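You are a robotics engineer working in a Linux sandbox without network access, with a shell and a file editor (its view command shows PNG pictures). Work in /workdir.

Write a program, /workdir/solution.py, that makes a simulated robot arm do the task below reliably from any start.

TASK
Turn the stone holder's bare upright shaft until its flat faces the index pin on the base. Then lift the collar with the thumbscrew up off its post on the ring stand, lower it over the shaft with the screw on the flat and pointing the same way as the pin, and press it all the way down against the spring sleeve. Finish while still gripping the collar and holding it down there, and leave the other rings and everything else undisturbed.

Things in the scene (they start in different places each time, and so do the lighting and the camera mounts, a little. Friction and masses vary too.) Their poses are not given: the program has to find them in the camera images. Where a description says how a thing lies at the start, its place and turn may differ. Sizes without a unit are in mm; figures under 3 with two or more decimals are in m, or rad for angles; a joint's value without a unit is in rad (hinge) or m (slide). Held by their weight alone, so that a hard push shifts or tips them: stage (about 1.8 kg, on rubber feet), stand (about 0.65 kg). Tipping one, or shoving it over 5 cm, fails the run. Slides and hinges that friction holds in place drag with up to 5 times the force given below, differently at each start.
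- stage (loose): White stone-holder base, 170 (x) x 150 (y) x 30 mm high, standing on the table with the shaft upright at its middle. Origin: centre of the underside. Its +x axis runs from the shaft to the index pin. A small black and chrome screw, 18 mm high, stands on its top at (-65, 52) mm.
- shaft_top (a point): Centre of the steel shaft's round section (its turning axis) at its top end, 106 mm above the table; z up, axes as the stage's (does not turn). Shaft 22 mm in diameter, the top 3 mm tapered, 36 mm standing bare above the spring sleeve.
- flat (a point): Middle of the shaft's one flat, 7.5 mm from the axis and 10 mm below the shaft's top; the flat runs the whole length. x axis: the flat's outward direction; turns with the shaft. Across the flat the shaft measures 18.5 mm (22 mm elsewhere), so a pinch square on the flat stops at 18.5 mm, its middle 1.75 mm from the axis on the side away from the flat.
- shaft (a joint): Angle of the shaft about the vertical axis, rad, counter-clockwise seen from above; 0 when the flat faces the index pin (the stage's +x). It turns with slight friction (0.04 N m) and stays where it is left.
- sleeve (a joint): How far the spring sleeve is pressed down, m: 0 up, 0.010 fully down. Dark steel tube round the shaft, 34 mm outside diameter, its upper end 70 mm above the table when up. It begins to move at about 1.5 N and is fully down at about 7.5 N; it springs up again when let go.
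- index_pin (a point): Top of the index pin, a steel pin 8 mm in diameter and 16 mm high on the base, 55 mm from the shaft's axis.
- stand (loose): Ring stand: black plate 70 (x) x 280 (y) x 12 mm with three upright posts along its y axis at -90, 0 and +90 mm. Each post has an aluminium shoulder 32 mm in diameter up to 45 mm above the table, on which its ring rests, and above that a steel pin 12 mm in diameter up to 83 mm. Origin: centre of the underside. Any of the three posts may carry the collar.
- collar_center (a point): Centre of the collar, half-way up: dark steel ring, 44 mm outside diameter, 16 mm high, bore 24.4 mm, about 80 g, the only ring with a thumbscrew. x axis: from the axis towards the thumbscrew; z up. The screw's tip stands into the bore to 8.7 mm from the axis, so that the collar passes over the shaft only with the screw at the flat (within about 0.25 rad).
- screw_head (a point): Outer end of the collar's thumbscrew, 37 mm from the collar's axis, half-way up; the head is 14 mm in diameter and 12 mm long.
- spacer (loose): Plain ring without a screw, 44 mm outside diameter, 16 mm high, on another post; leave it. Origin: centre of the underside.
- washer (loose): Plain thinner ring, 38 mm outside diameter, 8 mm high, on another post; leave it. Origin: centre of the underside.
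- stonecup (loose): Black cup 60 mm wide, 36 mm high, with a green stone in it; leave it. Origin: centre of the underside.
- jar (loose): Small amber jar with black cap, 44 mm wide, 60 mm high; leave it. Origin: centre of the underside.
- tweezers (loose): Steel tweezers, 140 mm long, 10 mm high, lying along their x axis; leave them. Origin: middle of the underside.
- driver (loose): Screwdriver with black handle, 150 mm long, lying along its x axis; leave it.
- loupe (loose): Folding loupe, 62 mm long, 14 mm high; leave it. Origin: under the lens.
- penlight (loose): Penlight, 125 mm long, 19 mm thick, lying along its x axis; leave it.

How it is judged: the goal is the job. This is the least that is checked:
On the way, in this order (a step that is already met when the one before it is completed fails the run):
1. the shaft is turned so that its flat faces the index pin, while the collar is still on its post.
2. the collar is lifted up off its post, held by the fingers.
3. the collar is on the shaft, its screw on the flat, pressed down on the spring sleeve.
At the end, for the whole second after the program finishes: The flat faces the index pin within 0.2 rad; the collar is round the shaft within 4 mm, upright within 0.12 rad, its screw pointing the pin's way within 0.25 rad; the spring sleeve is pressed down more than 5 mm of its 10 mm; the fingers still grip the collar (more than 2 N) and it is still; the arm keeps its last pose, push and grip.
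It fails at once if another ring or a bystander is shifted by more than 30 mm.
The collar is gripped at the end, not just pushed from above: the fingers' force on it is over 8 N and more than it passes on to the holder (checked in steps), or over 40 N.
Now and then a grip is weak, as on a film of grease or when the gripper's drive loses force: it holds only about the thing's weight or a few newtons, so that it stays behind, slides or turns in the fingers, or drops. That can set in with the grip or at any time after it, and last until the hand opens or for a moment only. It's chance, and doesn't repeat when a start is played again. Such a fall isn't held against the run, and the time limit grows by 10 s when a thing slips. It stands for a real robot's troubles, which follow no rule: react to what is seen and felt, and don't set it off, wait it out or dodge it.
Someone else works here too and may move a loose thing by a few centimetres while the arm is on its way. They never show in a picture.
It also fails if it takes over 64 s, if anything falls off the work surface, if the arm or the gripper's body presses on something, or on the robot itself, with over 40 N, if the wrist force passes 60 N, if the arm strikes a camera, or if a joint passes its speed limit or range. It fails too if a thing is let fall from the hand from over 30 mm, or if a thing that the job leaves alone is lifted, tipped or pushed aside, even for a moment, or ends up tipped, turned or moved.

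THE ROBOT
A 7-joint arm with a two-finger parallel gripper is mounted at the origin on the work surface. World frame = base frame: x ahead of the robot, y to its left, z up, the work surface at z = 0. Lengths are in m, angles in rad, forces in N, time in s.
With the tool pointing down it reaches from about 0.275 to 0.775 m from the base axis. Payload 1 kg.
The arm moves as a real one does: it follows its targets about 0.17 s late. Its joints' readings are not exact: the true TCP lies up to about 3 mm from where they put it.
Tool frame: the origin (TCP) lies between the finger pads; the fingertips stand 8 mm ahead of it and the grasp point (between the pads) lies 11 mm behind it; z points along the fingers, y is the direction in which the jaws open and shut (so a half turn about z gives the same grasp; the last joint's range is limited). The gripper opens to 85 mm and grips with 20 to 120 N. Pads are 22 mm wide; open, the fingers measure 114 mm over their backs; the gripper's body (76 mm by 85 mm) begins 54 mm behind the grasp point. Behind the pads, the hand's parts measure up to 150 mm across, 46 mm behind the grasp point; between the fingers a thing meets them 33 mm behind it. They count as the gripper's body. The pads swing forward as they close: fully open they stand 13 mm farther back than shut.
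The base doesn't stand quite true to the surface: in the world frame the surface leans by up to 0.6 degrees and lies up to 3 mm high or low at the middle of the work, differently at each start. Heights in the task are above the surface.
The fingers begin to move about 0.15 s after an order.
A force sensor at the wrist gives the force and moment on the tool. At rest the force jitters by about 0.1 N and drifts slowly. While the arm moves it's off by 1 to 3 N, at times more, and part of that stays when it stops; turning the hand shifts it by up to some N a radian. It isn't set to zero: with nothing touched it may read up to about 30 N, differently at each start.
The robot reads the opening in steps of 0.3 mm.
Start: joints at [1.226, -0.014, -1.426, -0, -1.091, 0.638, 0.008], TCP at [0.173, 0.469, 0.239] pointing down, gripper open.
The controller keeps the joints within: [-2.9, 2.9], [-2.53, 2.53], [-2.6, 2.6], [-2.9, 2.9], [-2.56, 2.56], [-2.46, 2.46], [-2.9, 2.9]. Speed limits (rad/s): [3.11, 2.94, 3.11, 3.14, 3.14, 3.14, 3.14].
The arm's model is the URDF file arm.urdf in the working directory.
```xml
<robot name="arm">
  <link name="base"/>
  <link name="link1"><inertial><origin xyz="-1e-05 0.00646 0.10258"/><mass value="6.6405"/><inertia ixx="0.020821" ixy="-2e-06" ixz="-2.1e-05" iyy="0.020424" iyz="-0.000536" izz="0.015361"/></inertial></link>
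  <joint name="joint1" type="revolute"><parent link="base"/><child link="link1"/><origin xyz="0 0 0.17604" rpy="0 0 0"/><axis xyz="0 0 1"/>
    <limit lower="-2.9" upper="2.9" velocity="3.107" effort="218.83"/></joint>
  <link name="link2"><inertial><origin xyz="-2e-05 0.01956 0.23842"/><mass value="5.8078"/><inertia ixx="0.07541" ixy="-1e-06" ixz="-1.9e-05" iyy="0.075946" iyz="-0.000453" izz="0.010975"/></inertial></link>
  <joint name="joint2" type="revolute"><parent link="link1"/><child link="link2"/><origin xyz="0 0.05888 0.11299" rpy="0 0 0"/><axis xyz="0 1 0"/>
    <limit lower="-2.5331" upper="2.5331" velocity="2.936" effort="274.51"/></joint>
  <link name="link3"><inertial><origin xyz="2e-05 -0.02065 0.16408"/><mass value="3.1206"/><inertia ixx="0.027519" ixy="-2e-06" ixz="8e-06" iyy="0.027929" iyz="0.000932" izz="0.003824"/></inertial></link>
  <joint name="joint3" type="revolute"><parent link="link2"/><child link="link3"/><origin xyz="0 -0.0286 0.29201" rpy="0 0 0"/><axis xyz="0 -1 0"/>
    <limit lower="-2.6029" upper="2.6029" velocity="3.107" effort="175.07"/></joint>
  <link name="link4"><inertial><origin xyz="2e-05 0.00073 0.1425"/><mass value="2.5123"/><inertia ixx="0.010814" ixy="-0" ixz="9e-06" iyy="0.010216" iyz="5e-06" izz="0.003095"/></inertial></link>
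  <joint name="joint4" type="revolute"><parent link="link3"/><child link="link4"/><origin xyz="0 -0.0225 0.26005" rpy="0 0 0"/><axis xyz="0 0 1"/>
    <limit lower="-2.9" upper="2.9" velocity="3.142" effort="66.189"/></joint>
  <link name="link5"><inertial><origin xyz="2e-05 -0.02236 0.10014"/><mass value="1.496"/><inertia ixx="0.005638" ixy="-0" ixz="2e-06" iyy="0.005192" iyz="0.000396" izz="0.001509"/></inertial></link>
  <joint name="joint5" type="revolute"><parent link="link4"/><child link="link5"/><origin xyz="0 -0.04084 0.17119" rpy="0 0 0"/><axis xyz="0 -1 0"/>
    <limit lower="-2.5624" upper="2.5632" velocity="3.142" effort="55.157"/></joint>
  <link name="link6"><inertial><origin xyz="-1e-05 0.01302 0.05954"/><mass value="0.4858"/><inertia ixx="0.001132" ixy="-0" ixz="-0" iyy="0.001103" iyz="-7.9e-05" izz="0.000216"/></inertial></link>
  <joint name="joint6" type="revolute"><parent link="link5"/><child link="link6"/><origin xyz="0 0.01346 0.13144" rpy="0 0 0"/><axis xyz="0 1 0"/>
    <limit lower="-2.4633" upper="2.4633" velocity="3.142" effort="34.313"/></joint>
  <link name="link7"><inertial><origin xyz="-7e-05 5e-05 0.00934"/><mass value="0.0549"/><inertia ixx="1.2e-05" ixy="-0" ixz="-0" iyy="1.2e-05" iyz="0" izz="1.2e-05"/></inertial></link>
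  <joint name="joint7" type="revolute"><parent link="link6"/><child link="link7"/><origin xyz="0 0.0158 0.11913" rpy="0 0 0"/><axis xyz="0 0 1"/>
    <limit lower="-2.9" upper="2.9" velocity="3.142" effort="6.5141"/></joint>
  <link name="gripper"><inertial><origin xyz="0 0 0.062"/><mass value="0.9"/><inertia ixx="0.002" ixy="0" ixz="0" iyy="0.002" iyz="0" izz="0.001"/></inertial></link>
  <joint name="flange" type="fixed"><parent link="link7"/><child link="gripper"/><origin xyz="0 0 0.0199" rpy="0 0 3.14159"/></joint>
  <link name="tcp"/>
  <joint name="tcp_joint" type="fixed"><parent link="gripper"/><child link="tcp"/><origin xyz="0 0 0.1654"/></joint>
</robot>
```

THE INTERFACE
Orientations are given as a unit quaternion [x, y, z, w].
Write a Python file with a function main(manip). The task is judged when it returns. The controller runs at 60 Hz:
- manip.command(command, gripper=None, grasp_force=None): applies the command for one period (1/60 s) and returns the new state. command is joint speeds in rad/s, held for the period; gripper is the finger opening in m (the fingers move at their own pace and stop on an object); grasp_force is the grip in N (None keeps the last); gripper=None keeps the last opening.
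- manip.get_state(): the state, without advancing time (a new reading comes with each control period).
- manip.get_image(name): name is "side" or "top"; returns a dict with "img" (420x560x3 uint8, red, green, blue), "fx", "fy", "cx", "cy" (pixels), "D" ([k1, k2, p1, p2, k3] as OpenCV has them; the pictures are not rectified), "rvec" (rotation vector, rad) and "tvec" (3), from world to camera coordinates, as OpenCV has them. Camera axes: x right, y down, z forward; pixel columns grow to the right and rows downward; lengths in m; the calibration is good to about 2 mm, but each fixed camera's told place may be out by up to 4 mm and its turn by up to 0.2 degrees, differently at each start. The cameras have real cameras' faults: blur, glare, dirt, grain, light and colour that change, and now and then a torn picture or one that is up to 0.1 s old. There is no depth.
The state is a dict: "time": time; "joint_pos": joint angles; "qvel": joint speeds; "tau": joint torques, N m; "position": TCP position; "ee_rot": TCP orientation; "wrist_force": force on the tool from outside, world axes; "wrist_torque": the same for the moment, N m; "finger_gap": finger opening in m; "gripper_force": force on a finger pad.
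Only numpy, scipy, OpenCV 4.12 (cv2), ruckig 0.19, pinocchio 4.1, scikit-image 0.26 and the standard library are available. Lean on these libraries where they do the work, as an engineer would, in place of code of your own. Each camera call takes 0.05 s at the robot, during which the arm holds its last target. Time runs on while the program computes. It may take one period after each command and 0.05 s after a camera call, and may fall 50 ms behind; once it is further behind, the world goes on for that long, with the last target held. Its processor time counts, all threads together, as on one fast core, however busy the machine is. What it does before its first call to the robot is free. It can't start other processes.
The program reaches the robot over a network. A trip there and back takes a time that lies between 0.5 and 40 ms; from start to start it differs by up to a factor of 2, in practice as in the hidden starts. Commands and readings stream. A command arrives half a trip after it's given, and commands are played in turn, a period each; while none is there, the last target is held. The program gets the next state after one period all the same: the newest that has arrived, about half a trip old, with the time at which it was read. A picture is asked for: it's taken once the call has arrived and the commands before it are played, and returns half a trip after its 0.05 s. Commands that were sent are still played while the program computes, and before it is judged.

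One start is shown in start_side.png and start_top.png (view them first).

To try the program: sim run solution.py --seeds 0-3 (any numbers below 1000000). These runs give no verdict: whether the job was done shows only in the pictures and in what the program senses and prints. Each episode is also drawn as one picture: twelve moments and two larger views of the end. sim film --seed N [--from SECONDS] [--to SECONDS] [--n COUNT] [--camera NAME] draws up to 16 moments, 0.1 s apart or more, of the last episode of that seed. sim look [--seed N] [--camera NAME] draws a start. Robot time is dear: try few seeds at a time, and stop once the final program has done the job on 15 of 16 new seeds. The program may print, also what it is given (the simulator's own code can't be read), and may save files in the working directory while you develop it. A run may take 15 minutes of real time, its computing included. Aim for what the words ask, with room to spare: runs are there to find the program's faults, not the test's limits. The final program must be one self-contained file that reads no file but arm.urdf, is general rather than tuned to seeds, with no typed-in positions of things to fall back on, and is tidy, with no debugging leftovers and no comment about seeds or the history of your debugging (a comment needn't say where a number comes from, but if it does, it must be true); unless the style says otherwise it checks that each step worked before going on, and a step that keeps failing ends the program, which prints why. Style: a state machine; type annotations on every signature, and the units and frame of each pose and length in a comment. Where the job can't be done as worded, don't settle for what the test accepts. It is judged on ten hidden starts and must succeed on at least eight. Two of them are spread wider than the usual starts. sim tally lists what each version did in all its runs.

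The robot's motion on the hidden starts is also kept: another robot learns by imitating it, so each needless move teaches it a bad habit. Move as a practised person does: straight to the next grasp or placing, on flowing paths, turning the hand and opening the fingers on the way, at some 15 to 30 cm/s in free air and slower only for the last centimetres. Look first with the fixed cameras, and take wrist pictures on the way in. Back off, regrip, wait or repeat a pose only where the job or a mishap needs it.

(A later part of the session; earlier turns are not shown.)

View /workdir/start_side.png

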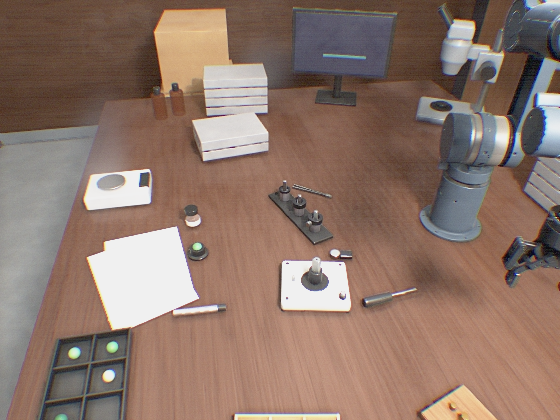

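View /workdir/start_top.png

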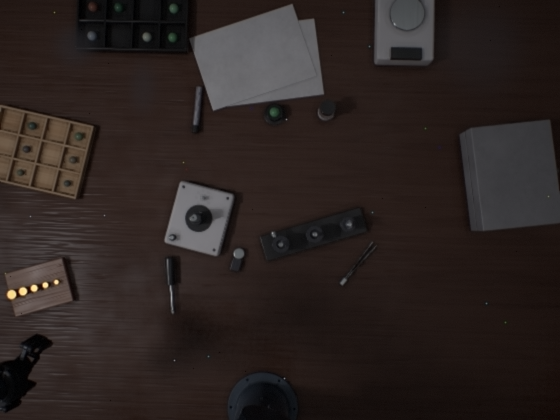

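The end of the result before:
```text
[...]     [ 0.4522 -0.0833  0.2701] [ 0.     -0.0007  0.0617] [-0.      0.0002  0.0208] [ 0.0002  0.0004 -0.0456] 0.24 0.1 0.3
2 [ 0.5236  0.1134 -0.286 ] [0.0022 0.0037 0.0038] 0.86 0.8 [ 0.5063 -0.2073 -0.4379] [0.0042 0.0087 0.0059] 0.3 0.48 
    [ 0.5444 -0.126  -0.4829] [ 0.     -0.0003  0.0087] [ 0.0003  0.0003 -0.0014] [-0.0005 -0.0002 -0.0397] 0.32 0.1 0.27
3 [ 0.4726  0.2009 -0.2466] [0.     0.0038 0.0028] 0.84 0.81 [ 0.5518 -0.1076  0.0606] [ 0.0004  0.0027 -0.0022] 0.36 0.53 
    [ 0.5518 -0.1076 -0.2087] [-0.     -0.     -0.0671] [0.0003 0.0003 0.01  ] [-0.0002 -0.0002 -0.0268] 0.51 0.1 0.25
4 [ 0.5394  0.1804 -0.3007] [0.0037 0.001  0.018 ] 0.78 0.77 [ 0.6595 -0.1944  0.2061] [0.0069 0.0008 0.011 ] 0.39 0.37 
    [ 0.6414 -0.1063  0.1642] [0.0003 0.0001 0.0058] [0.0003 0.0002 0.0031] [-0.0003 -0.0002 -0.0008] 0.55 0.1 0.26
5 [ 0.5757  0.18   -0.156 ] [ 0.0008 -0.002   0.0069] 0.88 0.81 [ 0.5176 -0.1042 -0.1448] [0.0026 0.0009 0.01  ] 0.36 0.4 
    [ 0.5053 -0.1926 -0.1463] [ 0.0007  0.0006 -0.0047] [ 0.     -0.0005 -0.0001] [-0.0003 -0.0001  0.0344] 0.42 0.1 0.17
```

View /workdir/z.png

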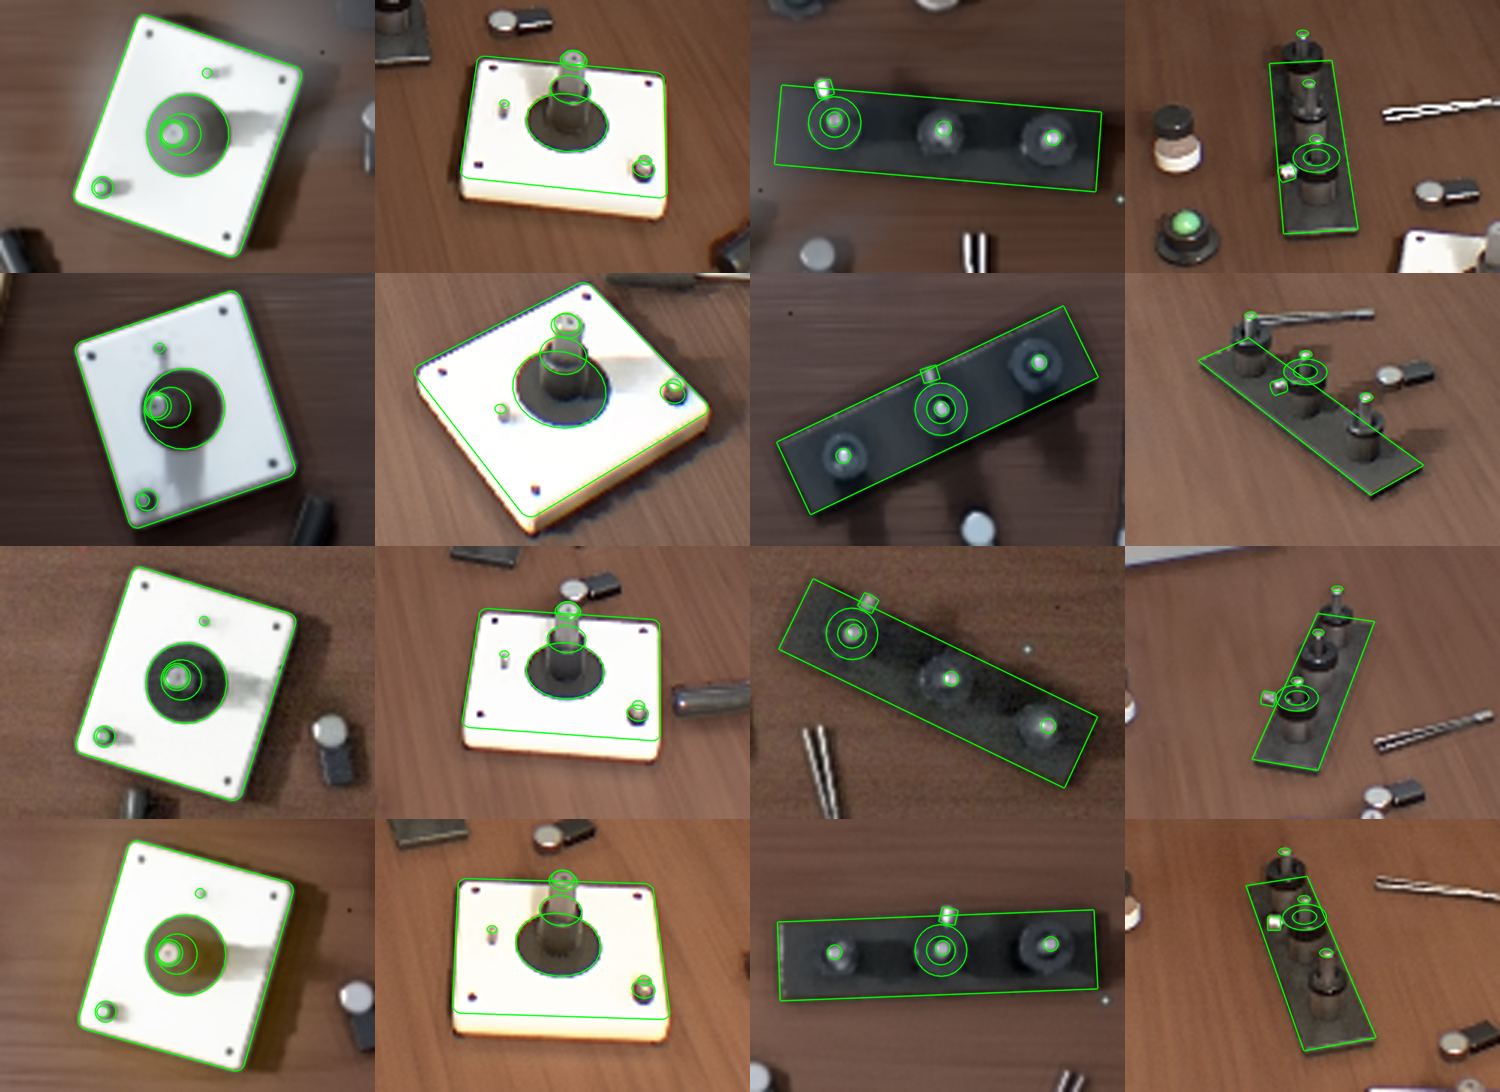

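```bash
cd /workdir; cat >> dev/vis.py <<'E'


def find_flat(view: View, stage: Array) -> tuple[float, float]:
    """World direction of the shaft's flat (rad) from the D shape of its end, and how much better
    that direction explains the picture than any far from it (a ratio)."""
    end = placed([("", level(circle(SHAFT_RADIUS), SHAFT_Z))], stage)
    face = extent(placed([("", level(circle(0.005), SHAFT_Z))], stage))
    grey = view.image.mean(2)
    dulled = np.minimum(grey, np.median(sample(view, grey, face)))  # glints would bulge the outline
    patch = Patch(replace(view, image=np.dstack([dulled] * 3)), extent(end), 2)
    below, shaft = placed([f for f in STAGE_BODY if f[0] in ("disc", "sleeve")], stage), shaft_faces(FLAT_OFFSET)

    def model(pose: Array) -> list[Face]:
        return below + placed(shaft, pose)

    def error(pose: Array) -> float:
        patch.weights[:] = 1
        patch.learn(patch.cover(model(pose)))
        return float(np.square(patch.misfit).sum())

    poses = [fit([patch], model, np.array([*stage[:2], yaw]), (0.0008, 0.0008, 0.2), (0.001, 0.001, 2.0), 4)
             for yaw in np.arange(8) * np.pi / 4]
    errors = np.array([error(pose) for pose in poses])
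    best = poses[errors.argmin()]
    rival = min(e for e, pose in zip(errors, poses) if abs(wrap(pose[2] - best[2])) > 1.2)
    find_flat.best=best
    return wrap(best[2]), rival / errors.min()
E
cat > dev/t2.py <<'E'
from common import *
from vis import *
def m(p):
    return placed(prism("base", rectangle((p[3],p[4]), p[5]), p[6], STAGE_Z)+ prism("disc",circle(p[7]),STAGE_Z,p[8])+STAGE[3:],p)
for s in range(6):
    d=pickle.load(open(f'data/s{s}.pkl','rb'));T,S=mkview(View,d['top']),mkview(View,d['side'])
    a,ea=fit_body([T],STAGE,pin_side(T,search_stage(T)));a2,_=fit_body([S],STAGE,a)
    for V,q in((T,a),(S,a2)):
        p=fit([Patch(V,extent(placed(STAGE,q)),5)],m,np.r_[q,.17,.15,.008,.003,.035,.031],[.001,.001,.01]+[.0015]*6,[.05,.05,.5]+[.003]*6,14)
        print(p[:3]-q,p[3:])
E
cat > dev/t3.py <<'E'
from common import *
from vis import *
d=pickle.load(open(f'data/s2.pkl','rb'));ims=[];im2=[]
for s in range(10,58):
    T=mkview(View,d['top'],cv2.imread(f'looks/top_{s}.png')[...,::-1])
    a,ea=fit_body([T],STAGE,pin_side(T,search_stage(T)));b,eb=fit_body([T],STAND,search_stand(T))
    c0,sc=search_screw([T],posts(b),SHOULDER_Z);c=fit_collar([T],b,c0)
    t=time.process_time();f,r=find_flat(T,a);t=time.process_time()-t
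    print(s,a,round(ea,2),b,round(eb,2),'screw',round(wrap(c[2]-b[2]),2),round(sc,2),'flat',round(wrap(f-a[2]),2),round(r,2),(find_flat.best-a)[:2]*1e3,round(t,2))
    ims.append(crop(T,placed(shaft_faces(FLAT_OFFSET),find_flat.best),8,8,11,ctr=[*a[:2],.106],only=['taper']))
sheet(ims,8)
E
export OMP_NUM_THREADS=1 OPENBLAS_NUM_THREADS=1; python dev/t2.py; python dev/t3.py
```

View /workdir/z.png

```text
[ 0.      0.0007 -0.0002] [0.1684 0.1476 0.0077 0.0019 0.0344 0.0363]
[ 0.0004  0.0008 -0.0057] [0.167  0.1425 0.0087 0.0049 0.0345 0.0336]
[0.0002 0.0004 0.0005] [0.1666 0.1473 0.0072 0.0049 0.0356 0.034 ]
[0.0003 0.0012 0.0021] [0.1745 0.1465 0.0147 0.0129 0.0343 0.0371]
[-0.0001  0.0002 -0.0008] [0.1683 0.1493 0.0082 0.0018 0.0348 0.0324]
[ 0.0005  0.0011 -0.0028] [0.1666 0.142  0.008  0.0048 0.034  0.0324]
[ 0.0002  0.0009 -0.0016] [0.1678 0.147  0.0074 0.0005 0.0341 0.0336]
[ 0.0009  0.0019 -0.0074] [0.1664 0.1455 0.0087 0.0085 0.0346 0.0335]
[0.0002 0.0012 0.0015] [0.1671 0.1458 0.007  0.0009 0.0345 0.0332]
[ 0.0004  0.003  -0.0052] [0.1657 0.1472 0.0078 0.0104 0.0357 0.0346]
[ 0.0001  0.0004 -0.    ] [0.1693 0.1492 0.0087 0.0049 0.0346 0.0272]
[ 0.0003  0.0005 -0.0002] [0.1677 0.1437 0.0065 0.0054 0.0342 0.0325]
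10 [ 0.6448  0.1646 -0.2539] 0.86 [ 0.5181 -0.1783 -0.0271] 0.28 screw 0.12 0.6 flat 0.29 1.8 [-1.5045  1.176 ] 0.04
11 [ 0.4791  0.1394 -0.305 ] 0.82 [ 0.4852 -0.1828  0.3813] 0.36 screw 0.15 0.25 flat -2.07 1.02 [-0.6122  1.5332] 0.04
12 [ 0.4391  0.3337 -0.2144] 0.79 [ 0.6284 -0.1877 -0.0867] 0.41 screw -0.3 0.58 flat 0.98 1.3 [-1.0942  0.9523] 0.04
13 [ 0.6308  0.1623 -0.1361] 0.81 [ 0.5802 -0.26    0.149 ] 0.33 screw -0.34 0.55 flat 0.31 1.02 [-1.1771  1.5642] 0.04
14 [0.511  0.1118 0.2471] 0.84 [ 0.496  -0.1752 -0.1499] 0.34 screw 0.15 0.54 flat 1.26 1.42 [-1.9715  1.1726] 0.04
15 [ 0.6052  0.1845 -0.3112] 0.82 [ 0.5255 -0.1182  0.4552] 0.35 screw 0.05 0.38 flat -1.23 1.45 [-0.1717  1.583 ] 0.04
16 [ 0.5143  0.1326 -0.068 ] 0.81 [ 0.4351 -0.2712 -0.6255] 0.31 screw -0.35 0.47 flat -2.17 1.87 [-0.0526  1.8246] 0.04
17 [ 0.6033  0.031  -0.0937] 0.87 [ 0.6481 -0.2765  0.1468] 0.38 screw -0.39 0.27 flat 0.33 1.95 [-1.3036  1.1329] 0.04
18 [ 0.544   0.1746 -0.2967] 0.84 [ 0.6971 -0.109   0.5268] 0.43 screw 0.36 0.21 flat -0.63 1.83 [-0.5616  1.104 ] 0.04
19 [ 0.5471  0.2661 -0.2907] 0.8 [ 0.4722 -0.1434 -0.3988] 0.34 screw -0.07 0.41 flat 0.9 1.75 [-1.3264  1.9036] 0.04
20 [0.602  0.1707 0.034 ] 0.81 [ 0.5694 -0.1848 -0.1463] 0.33 screw -0.16 0.54 flat 0.88 2.2 [-1.5018 -0.1452] 0.04
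21 [ 0.6232  0.1383 -0.2529] 0.86 [ 0.4843 -0.3019 -0.0962] 0.31 screw 0.4 0.6 flat 1.1 2.02 [-0.1906 -0.2042] 0.04
22 [0.4844 0.0778 0.1316] 0.73 [ 0.6338 -0.2013 -0.2185] 0.42 screw -0.03 0.31 flat -1.43 1.63 [-0.642   0.7142] 0.04
23 [ 0.5928  0.2606 -0.2775] 0.79 [ 0.6618 -0.1306  0.0063] 0.34 screw -0.38 0.39 flat -0.95 1.03 [-1.4324  0.8767] 0.04
24 [ 0.4891  0.256  -0.005 ] 0.79 [ 0.6175 -0.1198  0.4071] 0.37 screw 0.35 0.6 flat 0.85 1.29 [-0.8492  1.9647] 0.04
25 [ 0.5773  0.1313 -0.0517] 0.76 [ 0.5845 -0.2365  0.0297] 0.36 screw -0.08 0.5 flat -1.29 1.85 [-1.1073  1.7204] 0.04
26 [0.5865 0.2624 0.147 ] 0.81 [ 0.5152 -0.2029  0.2565] 0.26 screw 0.43 0.39 flat 1.2 1.27 [-1.6998  1.2472] 0.04
27 [ 0.6567  0.1782 -0.1285] 0.81 [ 0.6591 -0.1781  0.0168] 0.41 screw 0.34 0.7 flat 1.39 1.23 [0.051  1.3535] 0.04
28 [ 0.5041  0.2361 -0.3236] 0.73 [ 0.5792 -0.1159  0.3273] 0.43 screw 0.36 0.59 flat 0.67 1.15 [-0.4631  0.8931] 0.04
29 [0.4584 0.1312 0.0097] 0.86 [ 0.5722 -0.1539  0.1265] 0.36 screw -0.28 0.52 flat -0.75 1.23 [-0.8457  0.9187] 0.04
30 [0.5009 0.1831 0.1076] 0.8 [ 0.5795 -0.3205 -0.0321] 0.36 screw 0.36 0.5 flat -1.21 1.31 [0.0586 1.486 ] 0.04
31 [ 0.4734  0.1473 -0.0227] 0.85 [ 0.504  -0.207   0.2218] 0.29 screw 0.21 0.57 flat 1.17 1.65 [0.483  0.2536] 0.04
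32 [ 0.6244  0.17   -0.0833] 0.81 [ 0.5759 -0.198   0.3302] 0.34 screw 0.19 0.45 flat 0.91 1.05 [-1.2333  1.4593] 0.04
33 [ 0.558   0.1289 -0.1751] 0.84 [ 0.634  -0.2131 -0.3899] 0.38 screw -0.37 0.35 flat -0.58 1.34 [-1.3075  0.8701] 0.04
34 [ 0.5906  0.2808 -0.1131] 0.83 [ 0.5746 -0.2432 -0.0955] 0.39 screw -0.06 0.35 flat 1.18 1.12 [-0.6217  1.1102] 0.04
35 [0.5227 0.281  0.0482] 0.86 [ 0.6425 -0.142   0.6831] 0.36 screw 0.31 0.37 flat -2.18 1.3 [-0.6103  1.465 ] 0.04
36 [ 0.4985  0.3324 -0.0597] 0.84 [ 0.4647 -0.2449 -0.3236] 0.33 screw 0.17 0.64 flat 1.02 1.52 [-1.7988 -0.4032] 0.04
37 [0.4678 0.2556 0.1704] 0.87 [ 0.5244 -0.263   0.0563] 0.39 screw -0.24 0.29 flat -2.16 1.19 [-0.2796  0.722 ] 0.04
38 [0.4734 0.2315 0.0953] 0.8 [ 0.4804 -0.129   0.1443] 0.35 screw 0.2 0.47 flat 1.62 1.26 [-1.3132  1.799 ] 0.04
39 [ 0.4429  0.1628 -0.1058] 0.82 [ 0.5878 -0.2763 -0.0565] 0.38 screw -0.26 0.54 flat 0.87 2.07 [-1.0438  0.7773] 0.04
40 [ 0.5446  0.3105 -0.2871] 0.84 [ 0.6183 -0.284   0.0681] 0.45 screw 0.13 0.38 flat 1.05 1.14 [-0.698   1.5204] 0.04
41 [0.5165 0.2945 0.2462] 0.88 [ 0.4632 -0.2742  0.0873] 0.32 screw -0.12 0.54 flat -1.91 1.47 [-0.6539  1.4605] 0.04
42 [0.5857 0.2909 0.1275] 0.79 [ 0.5015 -0.2734 -0.2518] 0.33 screw 0.16 0.51 flat 0.58 1.15 [-0.8714 -0.2663] 0.04
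43 [0.5726 0.1697 0.2396] 0.81 [ 0.4642 -0.3154 -0.0265] 0.4 screw -0.27 0.53 flat -0.55 1.23 [-1.1172  1.6132] 0.04
44 [ 0.4917  0.0996 -0.0053] 0.83 [ 0.503  -0.2383  0.2517] 0.32 screw -0.06 0.6 flat 0.9 2.37 [-1.0621  2.1415] 0.04
45 [0.5729 0.174  0.2366] 0.86 [ 0.5559 -0.1401  0.1459] 0.3 screw 0.14 0.59 flat -2.14 1.44 [-1.0027  1.1403] 0.04
46 [0.6204 0.1813 0.1153] 0.78 [ 0.5185 -0.1799 -0.1239] 0.33 screw 0.38 0.65 flat -0.29 1.84 [-1.2651  1.4278] 0.04
47 [ 0.6062  0.1741 -0.2336] 0.78 [ 0.4926 -0.1878  0.0781] 0.37 screw 0.17 0.51 flat 1.42 1.04 [-0.9316  1.7408] 0.04
48 [0.5964 0.3192 0.1296] 0.84 [ 0.5502 -0.2432  0.3883] 0.37 screw 0.03 0.57 flat -0.56 1.2 [-0.9976  1.1859] 0.04
49 [0.5906 0.266  0.1202] 0.8 [ 0.6342 -0.3014  0.257 ] 0.29 screw 0.02 0.7 flat -2.48 1.31 [-0.1413  1.6032] 0.04
50 [0.5912 0.1965 0.35  ] 0.81 [ 0.5674 -0.2688  0.0314] 0.33 screw -0.16 0.6 flat 0.69 1.83 [-1.0784  1.622 ] 0.04
51 [ 0.4972  0.1003 -0.195 ] 0.81 [ 0.4633 -0.2637  0.0441] 0.3 screw -0.3 0.47 flat 1.23 1.56 [-1.2793  0.91  ] 0.04
52 [ 0.5594  0.1659 -0.3212] 0.83 [ 0.5496 -0.2852 -0.0771] 0.34 screw -0.35 0.49 flat 1.11 2.09 [-1.032   0.9882] 0.04
53 [0.521  0.2553 0.1866] 0.84 [ 0.5944 -0.1999 -0.0102] 0.34 screw -0.32 0.43 flat 0.73 2.98 [-2.7051  0.5195] 0.04
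54 [0.4518 0.1479 0.083 ] 0.87 [ 0.6078 -0.1339  0.2866] 0.36 screw -0.34 0.47 flat 0.38 3.16 [-2.1035  0.4993] 0.04
55 [ 0.5157  0.3001 -0.1766] 0.78 [ 0.6346 -0.084  -0.1938] 0.36 screw -0.38 0.53 flat -0.86 1.05 [-1.3606  0.9352] 0.04
56 [0.5519 0.0798 0.2009] 0.86 [ 0.5561 -0.27   -0.2169] 0.34 screw 0.38 0.48 flat 3.08 1.09 [-1.1591  1.0481] 0.04
57 [ 0.6037  0.1259 -0.0881] 0.79 [ 0.4713 -0.1459 -0.1498] 0.36 screw 0.51 0.44 flat 0.74 1.22 [0.0217 2.3638] 0.04
```

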